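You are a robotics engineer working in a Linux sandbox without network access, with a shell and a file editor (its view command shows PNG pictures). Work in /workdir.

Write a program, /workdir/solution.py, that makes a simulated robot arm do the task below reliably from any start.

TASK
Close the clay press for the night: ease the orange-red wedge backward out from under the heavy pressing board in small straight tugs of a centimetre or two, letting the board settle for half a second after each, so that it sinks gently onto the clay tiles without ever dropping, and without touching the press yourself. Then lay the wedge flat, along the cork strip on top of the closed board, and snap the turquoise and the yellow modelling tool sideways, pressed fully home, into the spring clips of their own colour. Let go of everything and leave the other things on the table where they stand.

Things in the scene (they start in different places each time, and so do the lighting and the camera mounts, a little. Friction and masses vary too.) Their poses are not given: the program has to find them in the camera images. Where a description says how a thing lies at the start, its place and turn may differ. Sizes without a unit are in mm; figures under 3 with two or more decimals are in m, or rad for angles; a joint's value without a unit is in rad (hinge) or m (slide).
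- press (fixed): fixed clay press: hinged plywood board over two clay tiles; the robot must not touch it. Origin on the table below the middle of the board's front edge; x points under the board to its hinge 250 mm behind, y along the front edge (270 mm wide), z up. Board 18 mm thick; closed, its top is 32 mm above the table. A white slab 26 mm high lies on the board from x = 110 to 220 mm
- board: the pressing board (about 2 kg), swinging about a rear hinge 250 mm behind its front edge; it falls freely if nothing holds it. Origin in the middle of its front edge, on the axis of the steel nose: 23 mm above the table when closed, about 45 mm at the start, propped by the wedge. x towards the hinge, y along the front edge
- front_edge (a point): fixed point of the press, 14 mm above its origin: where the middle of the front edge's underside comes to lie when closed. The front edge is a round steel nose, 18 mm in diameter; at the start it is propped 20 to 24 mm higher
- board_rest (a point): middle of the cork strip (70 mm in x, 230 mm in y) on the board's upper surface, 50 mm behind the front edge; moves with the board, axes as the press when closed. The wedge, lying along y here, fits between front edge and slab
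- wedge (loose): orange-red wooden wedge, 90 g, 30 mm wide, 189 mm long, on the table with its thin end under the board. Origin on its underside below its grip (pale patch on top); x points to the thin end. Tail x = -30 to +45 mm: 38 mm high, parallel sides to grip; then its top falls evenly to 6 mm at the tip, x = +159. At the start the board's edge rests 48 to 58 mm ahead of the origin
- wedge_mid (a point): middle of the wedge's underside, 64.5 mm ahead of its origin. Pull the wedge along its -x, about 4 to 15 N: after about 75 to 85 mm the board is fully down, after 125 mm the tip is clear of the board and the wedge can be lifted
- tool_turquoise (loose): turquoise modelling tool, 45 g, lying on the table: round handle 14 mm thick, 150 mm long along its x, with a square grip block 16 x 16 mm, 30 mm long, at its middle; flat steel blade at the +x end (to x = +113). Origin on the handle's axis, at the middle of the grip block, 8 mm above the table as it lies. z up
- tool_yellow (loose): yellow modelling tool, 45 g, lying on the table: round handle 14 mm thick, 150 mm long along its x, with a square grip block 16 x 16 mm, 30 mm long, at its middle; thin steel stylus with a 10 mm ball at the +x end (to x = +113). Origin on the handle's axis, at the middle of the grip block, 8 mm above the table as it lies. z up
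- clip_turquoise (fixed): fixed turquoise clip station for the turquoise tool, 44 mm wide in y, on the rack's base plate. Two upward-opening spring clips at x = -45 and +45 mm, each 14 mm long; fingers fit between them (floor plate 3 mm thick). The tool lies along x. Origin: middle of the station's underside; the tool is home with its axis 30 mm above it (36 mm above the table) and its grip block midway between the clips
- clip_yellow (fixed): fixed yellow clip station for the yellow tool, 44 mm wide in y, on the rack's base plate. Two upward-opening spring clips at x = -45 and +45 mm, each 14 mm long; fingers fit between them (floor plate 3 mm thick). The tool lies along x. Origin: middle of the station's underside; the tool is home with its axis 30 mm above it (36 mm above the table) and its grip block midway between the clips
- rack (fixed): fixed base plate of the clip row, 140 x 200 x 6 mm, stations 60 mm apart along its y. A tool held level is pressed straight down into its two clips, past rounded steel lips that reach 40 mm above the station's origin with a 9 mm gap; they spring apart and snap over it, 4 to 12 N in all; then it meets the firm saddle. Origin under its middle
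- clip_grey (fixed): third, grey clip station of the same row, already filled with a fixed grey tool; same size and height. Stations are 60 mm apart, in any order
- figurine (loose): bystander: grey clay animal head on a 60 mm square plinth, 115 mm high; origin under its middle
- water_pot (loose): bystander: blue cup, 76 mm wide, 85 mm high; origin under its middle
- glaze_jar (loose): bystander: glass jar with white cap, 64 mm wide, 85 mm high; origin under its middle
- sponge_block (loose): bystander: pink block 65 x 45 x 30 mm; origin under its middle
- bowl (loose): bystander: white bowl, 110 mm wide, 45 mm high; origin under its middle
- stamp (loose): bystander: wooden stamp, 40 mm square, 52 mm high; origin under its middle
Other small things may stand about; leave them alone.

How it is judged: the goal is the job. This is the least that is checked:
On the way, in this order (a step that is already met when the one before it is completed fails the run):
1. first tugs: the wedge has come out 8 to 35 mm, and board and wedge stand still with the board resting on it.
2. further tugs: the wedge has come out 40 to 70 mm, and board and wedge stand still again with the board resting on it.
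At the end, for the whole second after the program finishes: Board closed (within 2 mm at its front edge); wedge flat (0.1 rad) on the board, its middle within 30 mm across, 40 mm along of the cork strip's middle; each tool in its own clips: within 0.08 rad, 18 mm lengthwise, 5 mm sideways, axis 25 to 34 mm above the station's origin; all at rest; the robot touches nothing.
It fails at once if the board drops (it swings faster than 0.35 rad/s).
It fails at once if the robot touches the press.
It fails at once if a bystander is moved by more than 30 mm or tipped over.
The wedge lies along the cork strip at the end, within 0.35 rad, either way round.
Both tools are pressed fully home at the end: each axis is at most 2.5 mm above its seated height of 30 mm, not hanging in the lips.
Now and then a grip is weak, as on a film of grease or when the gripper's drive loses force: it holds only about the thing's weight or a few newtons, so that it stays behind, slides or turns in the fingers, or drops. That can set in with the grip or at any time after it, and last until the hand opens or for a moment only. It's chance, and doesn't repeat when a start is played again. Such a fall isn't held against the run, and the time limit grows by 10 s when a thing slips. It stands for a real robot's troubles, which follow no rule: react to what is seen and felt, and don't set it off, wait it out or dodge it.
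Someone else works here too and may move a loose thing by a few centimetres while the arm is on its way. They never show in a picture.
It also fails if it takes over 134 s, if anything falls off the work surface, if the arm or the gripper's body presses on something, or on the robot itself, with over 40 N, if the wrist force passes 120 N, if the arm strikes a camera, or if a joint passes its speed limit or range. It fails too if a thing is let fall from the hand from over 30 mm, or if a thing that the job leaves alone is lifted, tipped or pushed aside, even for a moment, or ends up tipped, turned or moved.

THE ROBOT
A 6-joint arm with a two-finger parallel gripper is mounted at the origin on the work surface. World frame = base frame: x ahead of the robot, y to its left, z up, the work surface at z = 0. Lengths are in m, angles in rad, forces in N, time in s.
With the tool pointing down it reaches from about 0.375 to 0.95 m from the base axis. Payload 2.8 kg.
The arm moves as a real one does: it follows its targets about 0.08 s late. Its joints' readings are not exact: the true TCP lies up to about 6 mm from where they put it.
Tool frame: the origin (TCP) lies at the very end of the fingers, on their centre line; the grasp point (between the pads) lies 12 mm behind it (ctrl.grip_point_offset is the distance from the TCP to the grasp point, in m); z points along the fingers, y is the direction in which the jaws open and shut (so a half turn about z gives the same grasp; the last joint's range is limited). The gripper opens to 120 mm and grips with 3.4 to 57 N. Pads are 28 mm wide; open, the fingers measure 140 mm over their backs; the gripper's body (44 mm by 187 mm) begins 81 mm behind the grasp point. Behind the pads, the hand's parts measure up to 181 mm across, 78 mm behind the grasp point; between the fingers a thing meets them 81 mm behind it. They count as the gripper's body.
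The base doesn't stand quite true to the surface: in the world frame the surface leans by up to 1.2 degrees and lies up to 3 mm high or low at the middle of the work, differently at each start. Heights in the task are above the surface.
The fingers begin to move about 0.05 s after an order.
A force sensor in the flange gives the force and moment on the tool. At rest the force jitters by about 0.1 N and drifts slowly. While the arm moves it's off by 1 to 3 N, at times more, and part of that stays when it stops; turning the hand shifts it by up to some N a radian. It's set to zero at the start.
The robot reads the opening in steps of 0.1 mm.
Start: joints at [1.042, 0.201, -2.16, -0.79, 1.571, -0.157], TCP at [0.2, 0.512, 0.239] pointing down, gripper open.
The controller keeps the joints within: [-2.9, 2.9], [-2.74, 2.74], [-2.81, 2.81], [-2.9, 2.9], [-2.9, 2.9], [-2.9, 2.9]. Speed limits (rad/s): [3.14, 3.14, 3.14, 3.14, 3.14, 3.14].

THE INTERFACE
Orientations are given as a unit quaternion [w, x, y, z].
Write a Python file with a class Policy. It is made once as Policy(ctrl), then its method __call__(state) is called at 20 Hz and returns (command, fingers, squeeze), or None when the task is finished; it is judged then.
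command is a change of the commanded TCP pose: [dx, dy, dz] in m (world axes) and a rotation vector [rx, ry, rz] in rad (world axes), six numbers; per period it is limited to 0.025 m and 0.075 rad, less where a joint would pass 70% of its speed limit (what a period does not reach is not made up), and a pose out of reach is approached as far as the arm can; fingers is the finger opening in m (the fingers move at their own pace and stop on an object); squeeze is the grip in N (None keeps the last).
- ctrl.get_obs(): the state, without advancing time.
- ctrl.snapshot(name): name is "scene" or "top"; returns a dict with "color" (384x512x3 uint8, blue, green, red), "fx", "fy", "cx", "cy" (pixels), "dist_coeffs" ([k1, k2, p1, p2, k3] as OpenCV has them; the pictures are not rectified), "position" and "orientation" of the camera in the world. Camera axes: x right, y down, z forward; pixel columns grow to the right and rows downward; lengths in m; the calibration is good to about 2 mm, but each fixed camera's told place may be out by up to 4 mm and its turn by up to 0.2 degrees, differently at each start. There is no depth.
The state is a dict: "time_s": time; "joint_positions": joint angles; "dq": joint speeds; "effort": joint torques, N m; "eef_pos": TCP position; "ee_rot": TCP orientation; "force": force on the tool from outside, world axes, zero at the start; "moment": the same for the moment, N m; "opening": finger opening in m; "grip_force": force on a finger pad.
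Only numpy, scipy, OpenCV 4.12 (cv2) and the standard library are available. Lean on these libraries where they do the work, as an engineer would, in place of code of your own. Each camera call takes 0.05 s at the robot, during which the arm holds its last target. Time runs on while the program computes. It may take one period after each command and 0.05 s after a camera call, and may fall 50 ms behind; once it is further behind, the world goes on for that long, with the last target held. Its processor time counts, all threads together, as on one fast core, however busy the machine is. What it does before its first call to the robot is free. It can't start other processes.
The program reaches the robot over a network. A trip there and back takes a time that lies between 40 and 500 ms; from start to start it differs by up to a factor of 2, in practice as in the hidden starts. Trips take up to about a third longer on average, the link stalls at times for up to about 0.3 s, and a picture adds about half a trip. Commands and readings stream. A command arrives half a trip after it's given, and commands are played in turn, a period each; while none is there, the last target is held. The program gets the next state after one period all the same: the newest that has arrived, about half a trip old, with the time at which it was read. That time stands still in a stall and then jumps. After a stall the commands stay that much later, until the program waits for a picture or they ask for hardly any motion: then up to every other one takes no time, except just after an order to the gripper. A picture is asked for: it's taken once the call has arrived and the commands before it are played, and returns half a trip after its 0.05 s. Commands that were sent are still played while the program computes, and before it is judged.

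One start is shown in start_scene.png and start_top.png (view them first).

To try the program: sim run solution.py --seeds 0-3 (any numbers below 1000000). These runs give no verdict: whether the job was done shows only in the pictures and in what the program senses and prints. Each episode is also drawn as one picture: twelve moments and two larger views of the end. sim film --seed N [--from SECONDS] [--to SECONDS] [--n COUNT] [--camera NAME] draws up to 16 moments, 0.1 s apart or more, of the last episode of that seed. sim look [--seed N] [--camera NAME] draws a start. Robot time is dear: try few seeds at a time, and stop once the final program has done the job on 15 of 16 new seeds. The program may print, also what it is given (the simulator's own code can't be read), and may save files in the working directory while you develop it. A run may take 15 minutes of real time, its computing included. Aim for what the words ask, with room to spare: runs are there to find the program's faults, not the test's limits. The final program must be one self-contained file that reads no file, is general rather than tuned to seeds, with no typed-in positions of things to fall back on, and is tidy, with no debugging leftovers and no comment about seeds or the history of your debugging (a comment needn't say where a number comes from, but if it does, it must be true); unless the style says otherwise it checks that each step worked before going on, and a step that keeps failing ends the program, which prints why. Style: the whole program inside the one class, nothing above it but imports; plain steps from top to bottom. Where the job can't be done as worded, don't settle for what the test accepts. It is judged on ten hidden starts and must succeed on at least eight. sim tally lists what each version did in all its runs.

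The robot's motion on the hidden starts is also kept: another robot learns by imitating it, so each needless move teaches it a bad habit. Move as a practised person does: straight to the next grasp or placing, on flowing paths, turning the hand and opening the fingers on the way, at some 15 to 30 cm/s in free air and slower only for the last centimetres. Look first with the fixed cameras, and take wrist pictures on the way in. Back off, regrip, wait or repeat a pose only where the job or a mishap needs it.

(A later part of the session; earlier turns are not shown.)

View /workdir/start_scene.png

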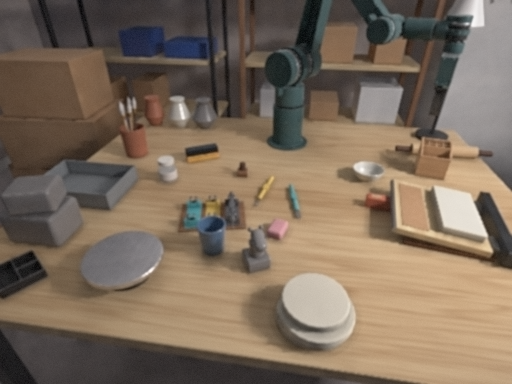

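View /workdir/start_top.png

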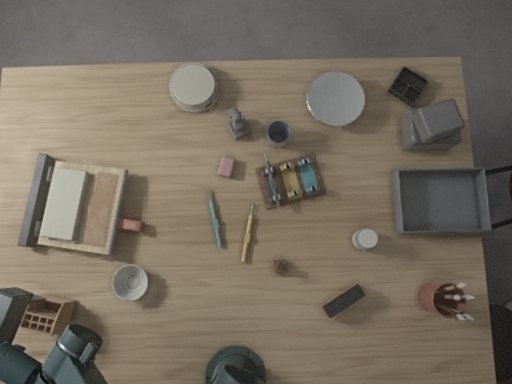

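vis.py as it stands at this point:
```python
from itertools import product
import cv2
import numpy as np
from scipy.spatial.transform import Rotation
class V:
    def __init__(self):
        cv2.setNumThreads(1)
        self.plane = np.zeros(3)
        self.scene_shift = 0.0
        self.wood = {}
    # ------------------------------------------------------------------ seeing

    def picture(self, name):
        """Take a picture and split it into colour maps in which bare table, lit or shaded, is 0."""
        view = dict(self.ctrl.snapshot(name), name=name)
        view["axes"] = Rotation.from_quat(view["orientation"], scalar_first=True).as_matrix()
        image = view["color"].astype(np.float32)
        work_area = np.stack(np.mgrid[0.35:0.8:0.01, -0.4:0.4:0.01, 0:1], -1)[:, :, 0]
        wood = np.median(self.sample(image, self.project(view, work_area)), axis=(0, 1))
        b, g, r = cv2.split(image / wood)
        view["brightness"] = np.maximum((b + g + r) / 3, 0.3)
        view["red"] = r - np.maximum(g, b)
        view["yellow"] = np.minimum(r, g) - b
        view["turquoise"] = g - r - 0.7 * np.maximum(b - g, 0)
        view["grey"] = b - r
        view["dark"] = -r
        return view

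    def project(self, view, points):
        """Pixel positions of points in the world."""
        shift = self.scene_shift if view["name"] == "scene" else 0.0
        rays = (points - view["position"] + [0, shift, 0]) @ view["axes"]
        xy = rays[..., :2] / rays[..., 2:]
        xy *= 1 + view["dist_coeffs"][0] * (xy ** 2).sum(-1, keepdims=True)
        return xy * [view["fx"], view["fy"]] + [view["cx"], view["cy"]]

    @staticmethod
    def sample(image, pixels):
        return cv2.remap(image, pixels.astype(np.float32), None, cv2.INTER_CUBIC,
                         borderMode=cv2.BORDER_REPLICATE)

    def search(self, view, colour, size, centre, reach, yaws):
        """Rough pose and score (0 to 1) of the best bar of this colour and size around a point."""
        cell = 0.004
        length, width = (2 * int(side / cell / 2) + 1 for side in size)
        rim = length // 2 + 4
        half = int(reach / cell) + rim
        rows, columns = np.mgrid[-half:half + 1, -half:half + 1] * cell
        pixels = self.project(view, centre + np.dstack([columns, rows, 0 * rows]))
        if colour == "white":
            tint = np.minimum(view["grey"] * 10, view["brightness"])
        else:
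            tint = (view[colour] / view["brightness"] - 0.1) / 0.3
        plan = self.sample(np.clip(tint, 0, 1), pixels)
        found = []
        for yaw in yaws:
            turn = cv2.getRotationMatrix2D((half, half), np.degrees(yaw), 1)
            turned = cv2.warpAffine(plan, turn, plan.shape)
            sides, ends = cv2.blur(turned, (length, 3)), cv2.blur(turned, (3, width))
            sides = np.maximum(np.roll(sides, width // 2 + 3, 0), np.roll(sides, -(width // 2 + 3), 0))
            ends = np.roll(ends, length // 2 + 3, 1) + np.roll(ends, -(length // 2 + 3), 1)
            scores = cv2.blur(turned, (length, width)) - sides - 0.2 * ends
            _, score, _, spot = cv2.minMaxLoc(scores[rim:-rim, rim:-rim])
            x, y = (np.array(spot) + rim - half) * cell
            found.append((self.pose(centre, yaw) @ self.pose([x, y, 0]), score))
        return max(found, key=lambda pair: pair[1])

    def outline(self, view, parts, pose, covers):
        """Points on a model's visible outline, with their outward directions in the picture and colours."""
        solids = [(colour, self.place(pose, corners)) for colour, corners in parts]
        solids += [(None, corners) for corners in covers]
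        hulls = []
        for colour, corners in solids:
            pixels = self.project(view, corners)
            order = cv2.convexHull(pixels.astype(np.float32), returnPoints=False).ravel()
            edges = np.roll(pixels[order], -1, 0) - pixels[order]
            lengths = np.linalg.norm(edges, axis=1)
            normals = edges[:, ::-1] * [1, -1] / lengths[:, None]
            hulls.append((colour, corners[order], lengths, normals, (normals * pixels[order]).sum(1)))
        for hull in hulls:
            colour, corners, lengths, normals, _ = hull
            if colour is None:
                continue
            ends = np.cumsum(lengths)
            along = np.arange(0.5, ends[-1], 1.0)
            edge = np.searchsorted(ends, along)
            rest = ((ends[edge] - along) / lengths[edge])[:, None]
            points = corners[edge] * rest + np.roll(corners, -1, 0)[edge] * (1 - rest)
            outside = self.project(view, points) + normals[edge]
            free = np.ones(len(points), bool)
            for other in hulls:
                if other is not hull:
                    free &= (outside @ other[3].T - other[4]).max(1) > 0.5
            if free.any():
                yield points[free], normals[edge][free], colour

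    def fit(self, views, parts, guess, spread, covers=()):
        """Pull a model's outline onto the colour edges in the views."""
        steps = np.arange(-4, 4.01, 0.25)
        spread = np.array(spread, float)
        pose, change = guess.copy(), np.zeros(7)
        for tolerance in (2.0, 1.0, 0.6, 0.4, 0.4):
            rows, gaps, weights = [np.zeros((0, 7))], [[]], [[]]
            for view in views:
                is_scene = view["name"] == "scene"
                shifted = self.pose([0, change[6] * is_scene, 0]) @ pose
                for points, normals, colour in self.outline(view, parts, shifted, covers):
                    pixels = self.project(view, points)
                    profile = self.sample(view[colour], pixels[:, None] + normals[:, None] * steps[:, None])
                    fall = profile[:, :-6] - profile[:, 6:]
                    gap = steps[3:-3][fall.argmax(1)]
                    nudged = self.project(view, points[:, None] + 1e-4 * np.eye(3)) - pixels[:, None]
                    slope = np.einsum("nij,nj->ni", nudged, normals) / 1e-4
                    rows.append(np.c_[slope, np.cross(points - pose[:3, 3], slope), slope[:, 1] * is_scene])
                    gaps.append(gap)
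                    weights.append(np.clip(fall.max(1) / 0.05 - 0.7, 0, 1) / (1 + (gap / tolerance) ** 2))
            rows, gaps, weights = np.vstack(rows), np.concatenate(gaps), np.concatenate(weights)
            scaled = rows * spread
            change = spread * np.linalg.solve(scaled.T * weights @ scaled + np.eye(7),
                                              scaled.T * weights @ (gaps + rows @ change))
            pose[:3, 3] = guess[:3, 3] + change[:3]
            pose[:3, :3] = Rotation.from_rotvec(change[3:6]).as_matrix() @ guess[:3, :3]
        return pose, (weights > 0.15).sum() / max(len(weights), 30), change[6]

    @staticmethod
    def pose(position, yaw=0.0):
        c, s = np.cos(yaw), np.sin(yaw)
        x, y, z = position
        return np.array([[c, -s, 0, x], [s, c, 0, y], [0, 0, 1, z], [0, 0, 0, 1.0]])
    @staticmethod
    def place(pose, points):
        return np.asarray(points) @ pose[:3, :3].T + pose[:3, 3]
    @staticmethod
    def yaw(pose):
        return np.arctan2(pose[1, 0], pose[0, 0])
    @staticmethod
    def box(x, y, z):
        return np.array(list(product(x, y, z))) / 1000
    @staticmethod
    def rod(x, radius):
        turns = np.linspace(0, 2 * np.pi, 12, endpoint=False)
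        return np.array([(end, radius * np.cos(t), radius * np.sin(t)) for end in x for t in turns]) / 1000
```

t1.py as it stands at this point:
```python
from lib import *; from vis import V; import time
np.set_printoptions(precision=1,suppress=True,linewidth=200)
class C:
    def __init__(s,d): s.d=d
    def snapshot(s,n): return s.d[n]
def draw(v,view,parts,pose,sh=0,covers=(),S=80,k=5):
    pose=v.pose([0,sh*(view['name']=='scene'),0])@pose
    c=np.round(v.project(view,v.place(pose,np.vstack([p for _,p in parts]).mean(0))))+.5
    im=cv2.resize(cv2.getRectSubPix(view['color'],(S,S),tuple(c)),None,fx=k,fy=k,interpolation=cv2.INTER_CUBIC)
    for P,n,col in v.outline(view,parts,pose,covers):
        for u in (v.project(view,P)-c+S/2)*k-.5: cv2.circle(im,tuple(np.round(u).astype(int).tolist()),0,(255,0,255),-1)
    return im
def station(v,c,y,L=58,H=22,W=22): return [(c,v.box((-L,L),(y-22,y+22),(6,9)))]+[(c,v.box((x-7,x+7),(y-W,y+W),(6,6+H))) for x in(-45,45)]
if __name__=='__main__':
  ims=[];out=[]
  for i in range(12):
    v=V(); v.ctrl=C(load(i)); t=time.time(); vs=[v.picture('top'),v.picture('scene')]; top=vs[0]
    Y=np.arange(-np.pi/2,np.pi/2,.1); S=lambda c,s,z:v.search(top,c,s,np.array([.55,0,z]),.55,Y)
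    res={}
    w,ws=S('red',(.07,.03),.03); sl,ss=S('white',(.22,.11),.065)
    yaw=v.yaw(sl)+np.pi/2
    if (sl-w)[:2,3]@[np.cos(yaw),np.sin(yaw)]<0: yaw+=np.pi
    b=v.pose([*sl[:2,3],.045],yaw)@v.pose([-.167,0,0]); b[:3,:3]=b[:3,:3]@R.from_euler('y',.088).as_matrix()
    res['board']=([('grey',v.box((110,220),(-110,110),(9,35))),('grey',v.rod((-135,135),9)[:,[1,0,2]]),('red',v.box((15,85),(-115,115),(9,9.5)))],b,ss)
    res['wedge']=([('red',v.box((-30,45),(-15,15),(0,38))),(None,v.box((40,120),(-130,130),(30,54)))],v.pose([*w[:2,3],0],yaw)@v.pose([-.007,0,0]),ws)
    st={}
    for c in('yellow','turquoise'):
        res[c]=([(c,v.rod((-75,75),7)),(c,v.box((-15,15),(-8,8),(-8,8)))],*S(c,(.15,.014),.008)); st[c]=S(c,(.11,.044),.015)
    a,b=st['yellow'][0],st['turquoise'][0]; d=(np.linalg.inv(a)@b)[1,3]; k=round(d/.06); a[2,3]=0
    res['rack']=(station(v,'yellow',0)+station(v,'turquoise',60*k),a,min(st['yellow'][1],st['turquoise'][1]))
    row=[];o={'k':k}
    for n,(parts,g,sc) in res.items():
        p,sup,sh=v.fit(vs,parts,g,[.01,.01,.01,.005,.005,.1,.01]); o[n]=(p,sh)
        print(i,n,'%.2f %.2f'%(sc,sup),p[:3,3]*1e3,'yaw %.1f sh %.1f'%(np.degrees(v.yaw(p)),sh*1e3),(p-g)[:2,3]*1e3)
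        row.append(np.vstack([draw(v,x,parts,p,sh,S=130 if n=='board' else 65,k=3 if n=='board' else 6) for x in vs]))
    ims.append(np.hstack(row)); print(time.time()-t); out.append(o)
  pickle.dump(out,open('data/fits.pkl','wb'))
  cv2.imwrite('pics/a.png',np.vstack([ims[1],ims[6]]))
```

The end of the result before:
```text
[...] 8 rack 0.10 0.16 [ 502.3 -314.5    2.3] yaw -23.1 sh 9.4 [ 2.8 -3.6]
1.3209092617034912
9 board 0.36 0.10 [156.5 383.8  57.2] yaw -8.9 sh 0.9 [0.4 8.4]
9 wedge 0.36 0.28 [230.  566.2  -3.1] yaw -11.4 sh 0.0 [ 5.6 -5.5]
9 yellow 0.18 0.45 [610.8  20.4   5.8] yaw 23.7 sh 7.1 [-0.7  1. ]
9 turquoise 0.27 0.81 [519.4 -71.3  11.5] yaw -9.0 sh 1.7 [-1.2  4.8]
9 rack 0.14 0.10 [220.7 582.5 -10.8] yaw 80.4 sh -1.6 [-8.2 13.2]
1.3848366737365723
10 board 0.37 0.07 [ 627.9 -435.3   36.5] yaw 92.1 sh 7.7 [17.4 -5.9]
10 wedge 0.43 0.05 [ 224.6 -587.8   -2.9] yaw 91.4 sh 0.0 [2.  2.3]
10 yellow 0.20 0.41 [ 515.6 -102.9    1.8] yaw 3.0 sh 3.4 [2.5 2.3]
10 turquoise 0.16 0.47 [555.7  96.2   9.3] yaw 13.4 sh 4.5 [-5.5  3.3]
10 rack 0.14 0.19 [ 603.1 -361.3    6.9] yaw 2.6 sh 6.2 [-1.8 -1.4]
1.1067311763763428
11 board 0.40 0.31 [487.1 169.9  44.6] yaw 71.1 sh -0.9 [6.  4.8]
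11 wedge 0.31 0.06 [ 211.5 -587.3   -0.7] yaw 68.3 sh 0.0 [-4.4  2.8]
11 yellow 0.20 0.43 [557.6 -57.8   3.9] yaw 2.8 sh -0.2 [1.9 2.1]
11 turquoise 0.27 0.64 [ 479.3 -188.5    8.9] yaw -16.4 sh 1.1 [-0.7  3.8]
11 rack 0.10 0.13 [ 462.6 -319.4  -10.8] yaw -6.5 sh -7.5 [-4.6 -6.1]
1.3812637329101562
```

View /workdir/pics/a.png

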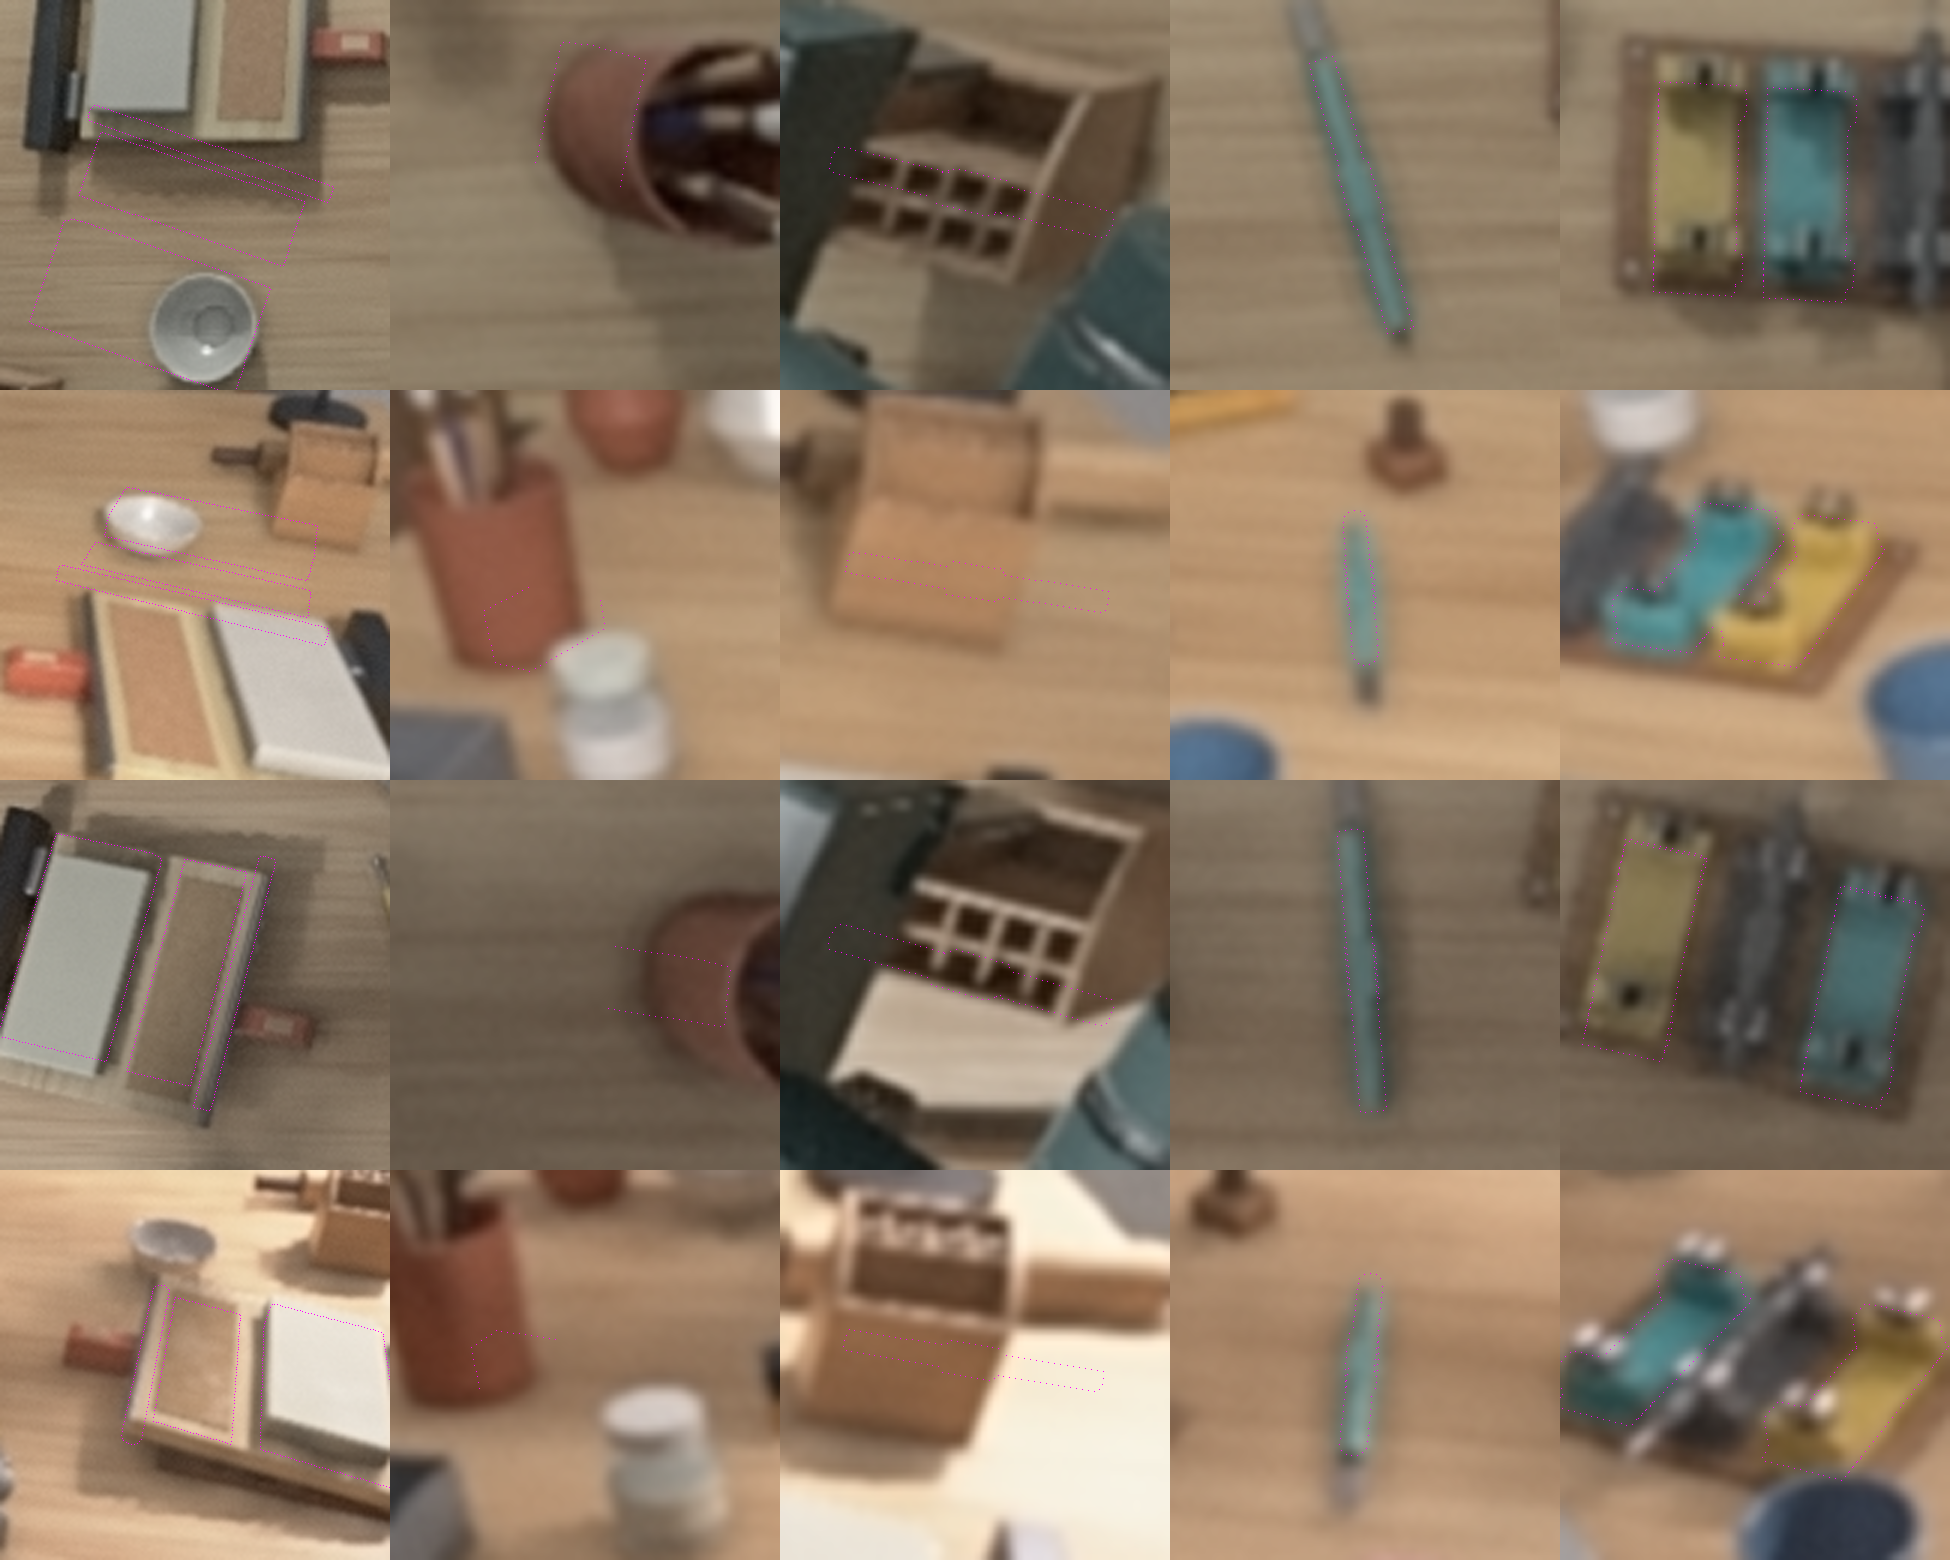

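```bash
cd /workdir; cat > t2.py <<'E'
from t1 import *
rows=[]
for i,n in((1,'top'),(6,'top'),(1,'scene'),(6,'scene')):
    v=V(); v.ctrl=C(load(i)); w=v.picture(n)
    sl=np.s_[110:300,40:420] if n=='top' else np.s_[120:310,110:490]
    rows.append(np.vstack([cv2.applyColorMap(np.clip((w[c]/w['brightness'])[sl]*255/.6+42,0,255).astype(np.uint8),cv2.COLORMAP_JET) for c in('red','yellow','turquoise','grey')]))
im=np.vstack([np.hstack(rows[:2]),np.hstack(rows[2:])])
cv2.imwrite('pics/a.png',cv2.resize(np.hstack(rows[:2]),None,fx=2,fy=2,interpolation=0))
cv2.imwrite('pics/b.png',cv2.resize(np.hstack(rows[2:]),None,fx=2,fy=2,interpolation=0))
d=load(1)['top']['color']; print(d[240,206:219].T, d[222,281:294].T, d[176:195,168].T,sep='\n')
E
python3 t2.py
```

View /workdir/pics/a.png

View /workdir/pics/b.png

```text
[[103 101  89  79  92 109 108  92  66  77  88  92  98]
 [128 127 117 111 128 148 146 127  97 105 113 116 121]
 [147 145 135 129 145 164 163 144 114 121 130 134 140]]
[[104 103 104  99 100 121 127 127 122 114 100 102 108]
 [127 124 122 112 109 127 130 130 128 124 114 120 129]
 [142 136 128 110  96 103 101 101 105 111 112 127 141]]
[[ 85  77  74  88  91  85  84  82  83  83  86  86  68  46  32  36  36  47  57]
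 [104  96  92 105 107 100  98  96  96  97 100  99  80  58  44  48  49  60  71]
 [120 115 116 135 144 143 145 145 146 146 147 143 119  90  69  68  65  74  84]]
```

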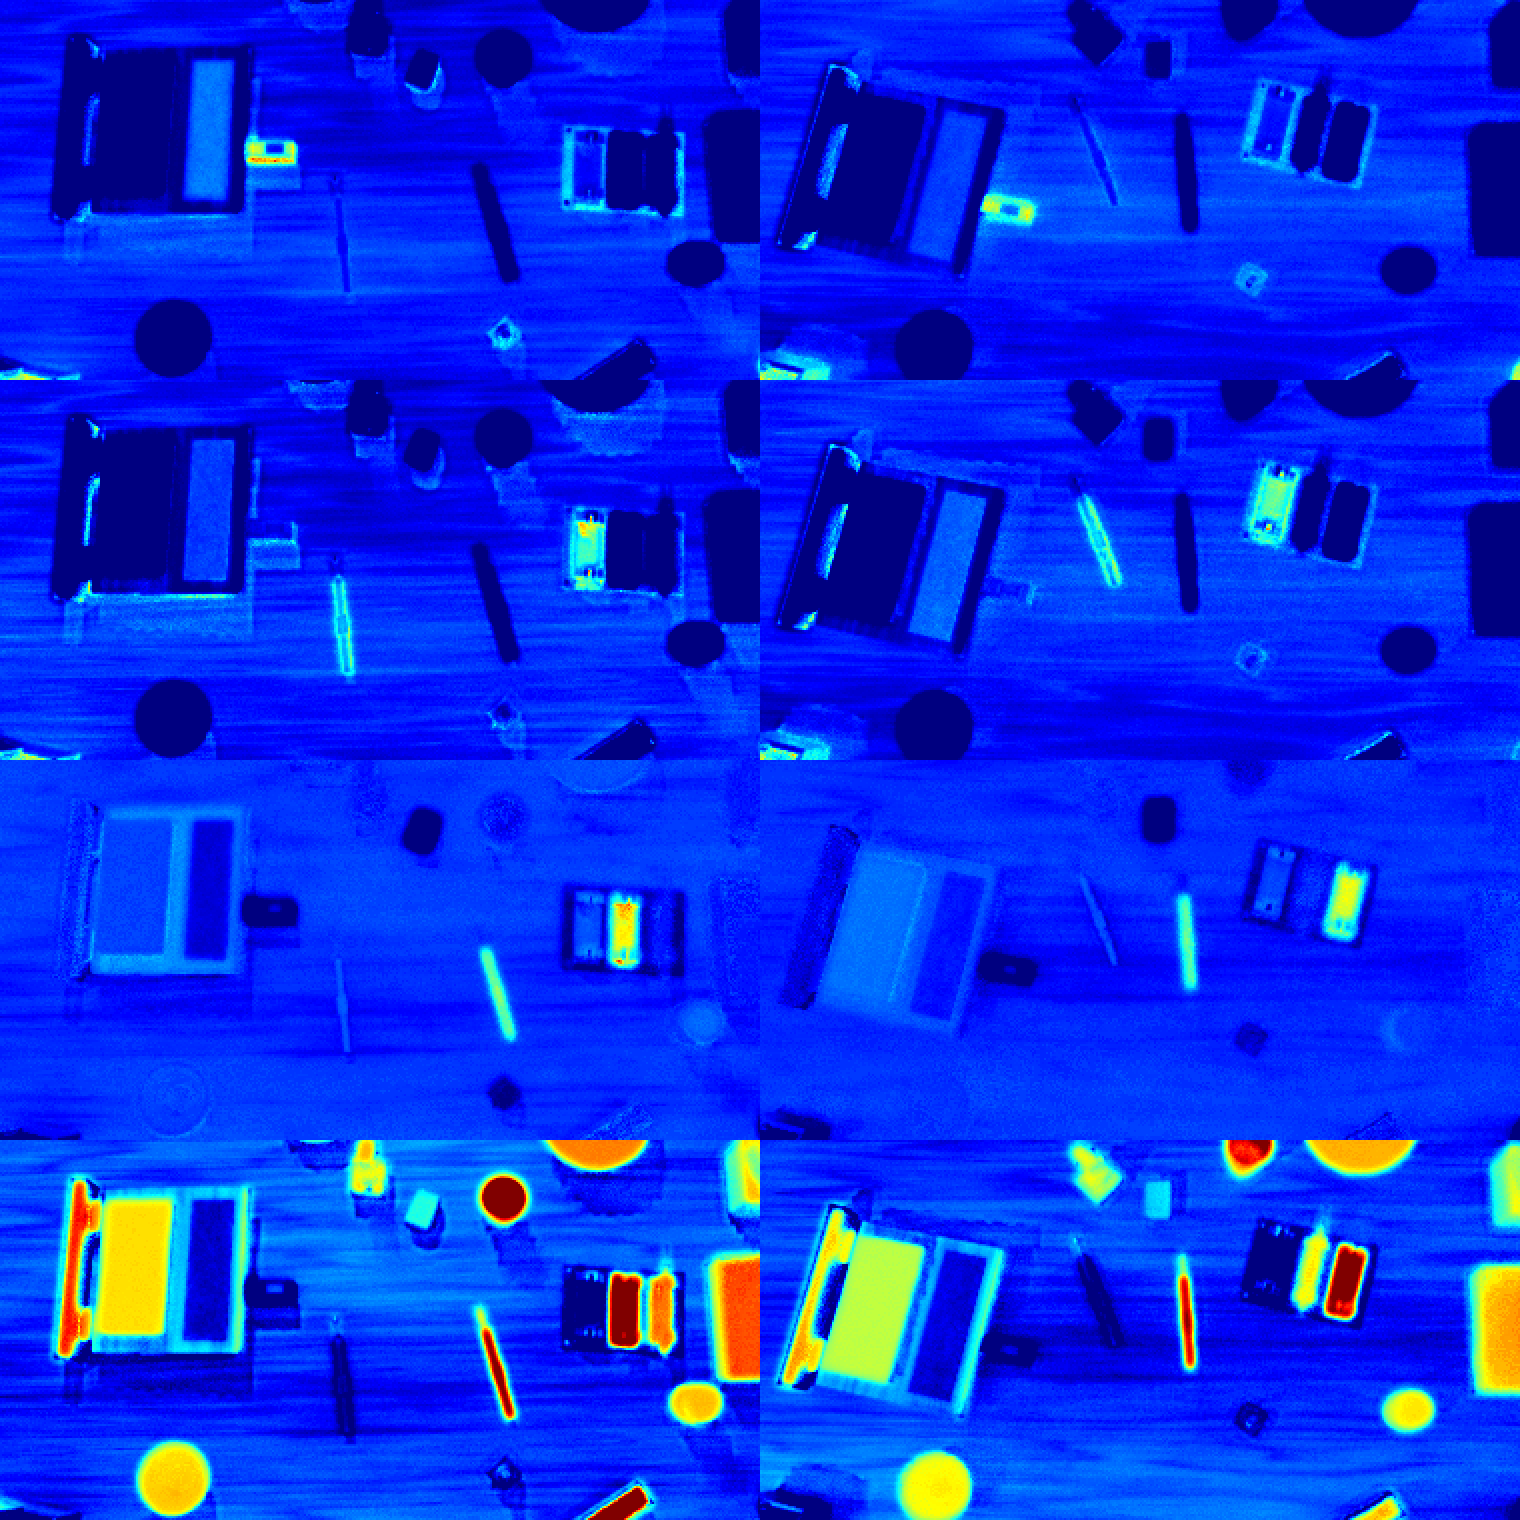

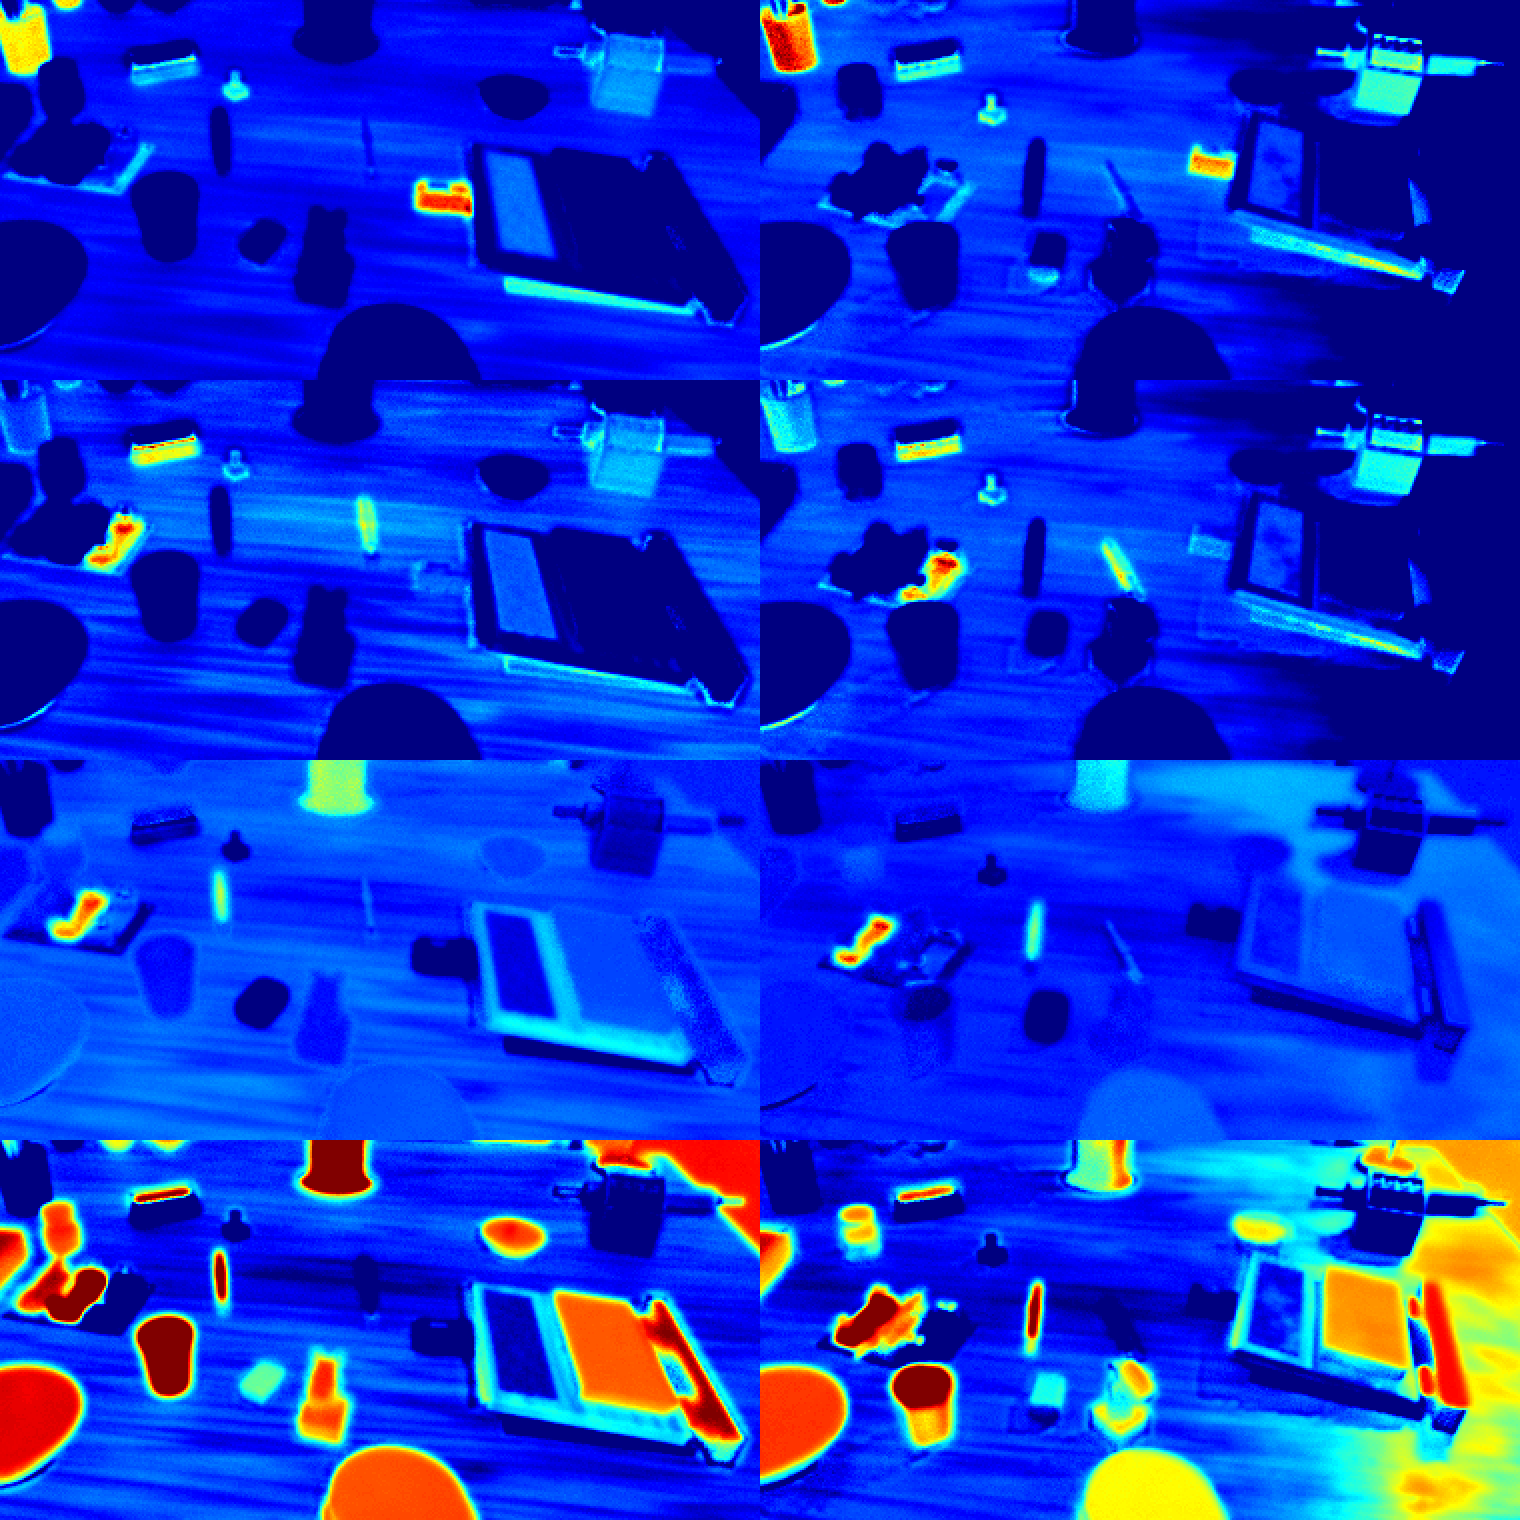

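```bash
cd /workdir; python3 - <<'E'
s=open('vis.py').read()
a=s.index('        image = view["color"]'); b=s.index('        return view\n')
s=s[:a]+'''        luma, red, blue = cv2.split(cv2.cvtColor(view["color"].astype(np.float32), cv2.COLOR_BGR2YCrCb))
        image = cv2.cvtColor(cv2.merge([cv2.GaussianBlur(luma, None, 1.0), red, blue]), cv2.COLOR_YCrCb2BGR)
        work_area = np.stack(np.mgrid[0.35:0.8:0.01, -0.4:0.4:0.01, 0:1], -1)[:, :, 0]
        wood = np.median(self.sample(image, self.project(view, work_area)), axis=(0, 1))
        b, g, r = cv2.split(image / wood)
        view["brightness"] = np.maximum(g, 0.4)
        view["red"] = r - np.maximum(g, b)
        view["yellow"] = g - b - 0.7 * np.maximum(r - g, 0)
        view["turquoise"] = g - r - 0.7 * np.maximum(b - g, 0)
        view["grey"] = b - r
        for c in ("red","yellow","turquoise"): view[c]=np.maximum(view[c],-0.02)
        view["dark"] = -luma / wood[1]
'''+s[b:]
s=s.replace('(view[colour] / view["brightness"] - 0.1) / 0.3','(view[colour] / view["brightness"] - 0.04) / 0.12')
s=s.replace('np.minimum(view["grey"] * 10, view["brightness"])','np.minimum(view["grey"] * 8 - 1, view["brightness"] * 3 - 2)')
s=s.replace('fall.max(1) / 0.05 - 0.7','fall.max(1) / 0.02 - 0.7')
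open('vis.py','w').write(s)
s=open('t1.py').read()
s=s.replace("np.array([.55,0,z]),.55,Y)","np.array([.6,0,z]),.65 if c=='white' else .45,Y)")
s=s.replace("    row=[];o=","    print('search',time.time()-t)\n    row=[];o=").replace("tolist()),0,","tolist()),1,")
open('t1.py','w').write(s)
E
OPENBLAS_NUM_THREADS=1 python3 t1.py
```

View /workdir/pics/a.png

```text
search 1.3244473934173584
0 board 0.76 0.39 [495.  305.8  47.9] yaw 71.3 sh -3.9 [ 6.1 -4.6]
0 wedge 0.37 0.18 [462.8 225.5  10.3] yaw 73.7 sh 1.4 [-2.8 -1.3]
0 yellow 0.56 0.52 [437.9   3.7  21.4] yaw 15.6 sh 3.5 [-1.1  0.2]
0 turquoise 0.72 0.84 [552.2 -27.8  16.8] yaw 6.8 sh -0.6 [-3.3  2.2]
0 rack 0.61 0.57 [ 551.4 -233.7    0.1] yaw 10.1 sh -2.5 [ 1.9 -1.3]
1.6963341236114502
search 1.2143268585205078
1 board 0.85 0.39 [612.9 247.7  39.9] yaw 87.9 sh -6.4 [3.6 2.7]
1 wedge 0.58 0.58 [581.4 196.1  -5.7] yaw 88.4 sh -1.9 [  3.3 -19.1]
1 yellow 0.55 0.44 [422.3  86.6   0.7] yaw 6.7 sh -5.3 [-1.1  0.6]
1 turquoise 0.77 0.82 [ 440.5 -162.1   10. ] yaw 14.3 sh -8.1 [ 0.2 -1.6]
1 rack 0.72 0.59 [ 542.2 -313.5   -9.6] yaw -4.3 sh -8.9 [ 7.7 -4.1]
1.5447192192077637
search 1.2006597518920898
2 board 0.79 0.40 [578.8 164.   46.1] yaw 73.3 sh -1.4 [-4.3  0.6]
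2 wedge 0.32 0.66 [592.1 107.8   5.3] yaw 74.5 sh -1.1 [ -9.  -13.5]
2 yellow 0.46 0.44 [ 589.6 -157.6    8.1] yaw 14.9 sh 7.2 [-2.1  0.4]
2 turquoise 0.75 0.83 [488.4   7.3   8.7] yaw -11.8 sh 1.7 [-1.1  1.5]
2 rack 0.62 0.53 [ 461.1 -439.3  -11.1] yaw -4.1 sh 0.3 [ 4.2 -4.3]
1.5370566844940186
search 1.229219913482666
3 board 0.81 0.44 [578.9 293.   40.6] yaw 82.2 sh 0.8 [-9.6  2.5]
3 wedge 0.34 0.35 [216.3 477.9  -5.2] yaw 75.6 sh -1.0 [-11.8   2.7]
3 yellow 0.59 0.57 [422.9  93.7   4.5] yaw 14.9 sh 3.9 [0.  3.6]
3 turquoise 0.68 0.84 [ 571.  -188.1   10.8] yaw 18.6 sh 1.8 [-1.3  3.1]
3 rack 0.64 0.48 [ 485.5 -384.6  -14.6] yaw -2.7 sh 0.1 [ 3.4 -7.1]
1.6064479351043701
search 1.1458401679992676
4 board 0.72 0.41 [505.3 318.4  43.5] yaw 72.3 sh 1.6 [9.8 2. ]
4 wedge 0.36 0.35 [455.5 229.8   6.2] yaw 74.1 sh 1.0 [2.4 3. ]
4 yellow 0.57 0.51 [491.2 -25.7  11.6] yaw 3.4 sh 4.0 [-1.5  1.4]
4 turquoise 0.76 0.83 [ 591.6 -116.2   11.6] yaw -18.5 sh 0.9 [-1.4  1.3]
4 rack 0.59 0.50 [ 474.1 -259.3   -5.1] yaw -1.9 sh -4.0 [ 0.5 -3.6]
1.504805564880371
search 1.2291834354400635
5 board 0.80 0.49 [608.1 288.5  50. ] yaw 75.8 sh -0.2 [-1.6 -0.5]
5 wedge 0.39 0.60 [601.  223.6   3.6] yaw 73.8 sh 8.1 [ 8.6 11.3]
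5 yellow 0.62 0.45 [454.8  41.1   8.2] yaw 15.6 sh -1.1 [-0.3  1. ]
5 turquoise 0.73 0.77 [555.  -72.3   8.8] yaw -19.3 sh -0.5 [0.4 0.2]
5 rack 0.66 0.46 [ 546.6 -431.3  -14.6] yaw -3.2 sh -7.4 [ 4.8 -6.3]
1.608215570449829
search 1.2219176292419434
6 board 0.77 0.38 [504.9 261.6  47.2] yaw 77.6 sh 3.0 [ 9.3 -5.1]
6 wedge 0.33 0.25 [487.2 244.2  -1.7] yaw 71.5 sh 10.0 [11.2  5.9]
6 yellow 0.59 0.50 [563.6  76.4  11.8] yaw 23.3 sh 0.8 [2.2 1.7]
6 turquoise 0.82 0.84 [531.1 -65.4  15.3] yaw 5.2 sh 1.4 [-0.8 -0.1]
6 rack 0.68 0.47 [ 624.2 -204.9   -5.8] yaw -12.4 sh -1.6 [ 2.4 -2.3]
1.6021838188171387
search 1.2899839878082275
7 board 0.69 0.38 [509.  405.3  41. ] yaw 75.1 sh 3.3 [4.1 0.1]
7 wedge 0.40 0.23 [535.8 311.    6.5] yaw 75.4 sh 5.1 [-3.7 -0.7]
7 yellow 0.52 0.48 [602.4 -53.7  14.3] yaw -13.8 sh 4.1 [-3.   1.8]
7 turquoise 0.77 0.82 [ 433.6 -119.8    7.9] yaw -17.6 sh 2.6 [-0.2  0.1]
7 rack 0.66 0.46 [ 638.5 -266.7   -5.2] yaw -7.7 sh -0.5 [ 3.2 -0.8]
1.7025444507598877
search 1.283092737197876
8 board 0.83 0.32 [520.1 252.2  38.9] yaw 84.7 sh 3.3 [-1.2  5. ]
8 wedge 0.39 0.19 [1075.9 -239.1    0.2] yaw 88.6 sh 0.1 [-7.4  0.4]
8 yellow 0.56 0.30 [ 465.2 -178.6    5.8] yaw -19.0 sh 2.7 [-0.6  1. ]
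8 turquoise 0.78 0.77 [ 485.4 -100.9    8.3] yaw -6.3 sh 3.0 [0.4 1.1]
8 rack 0.61 0.47 [ 481.9 -311.9   -8.3] yaw -8.6 sh -2.2 [ 4.  -4.2]
1.6621720790863037
search 1.7379770278930664
9 board 0.76 0.32 [578.6 165.1  47.3] yaw 84.5 sh 1.1 [-4.8  2.5]
9 wedge 0.34 0.38 [538.  105.7   2.3] yaw 82.9 sh 7.8 [ 6.3 13.7]
9 yellow 0.55 0.40 [611.6  26.5  13.3] yaw 23.2 sh 2.9 [ 1.7 -0. ]
9 turquoise 0.76 0.83 [517.7 -70.9  10.3] yaw -8.9 sh 1.3 [-1.   0.4]
9 rack 0.60 0.53 [ 500.7 -219.7   -2.8] yaw -13.8 sh -1.0 [ 2.4 -3. ]
2.200890064239502
search 1.5437507629394531
10 board 0.75 0.40 [554.  257.4  47.5] yaw 73.9 sh 6.3 [-0.5  3. ]
10 wedge 0.36 0.50 [526.9 209.6   2.8] yaw 76.7 sh -0.9 [ -5.  -14.6]
10 yellow 0.46 0.38 [513.3 -97.2   8.5] yaw 3.3 sh 2.6 [-1.6  1.4]
10 turquoise 0.75 0.77 [556.2  97.3   9.5] yaw 13.2 sh 3.8 [-0.7  0.5]
10 rack 0.63 0.67 [ 575.4 -365.9   -8.3] yaw 1.5 sh 0.7 [ 4.9 -4.8]
1.9514060020446777
search 1.206702470779419
11 board 0.79 0.45 [471.5 176.8  38. ] yaw 72.1 sh -4.4 [-6.1  4.8]
11 wedge 0.22 0.42 [480.4  74.2  -7.1] yaw 74.3 sh -0.8 [4.8 7.7]
11 yellow 0.54 0.61 [556.3 -54.    7.4] yaw 1.9 sh 1.5 [-1.2 -0.8]
11 turquoise 0.79 0.80 [ 479.8 -188.6    7.4] yaw -16.4 sh 0.1 [-0.7  2.4]
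11 rack 0.56 0.54 [ 466.4 -320.8   -8.7] yaw 6.1 sh -3.8 [ 6.2 -0.1]
1.5647218227386475
```

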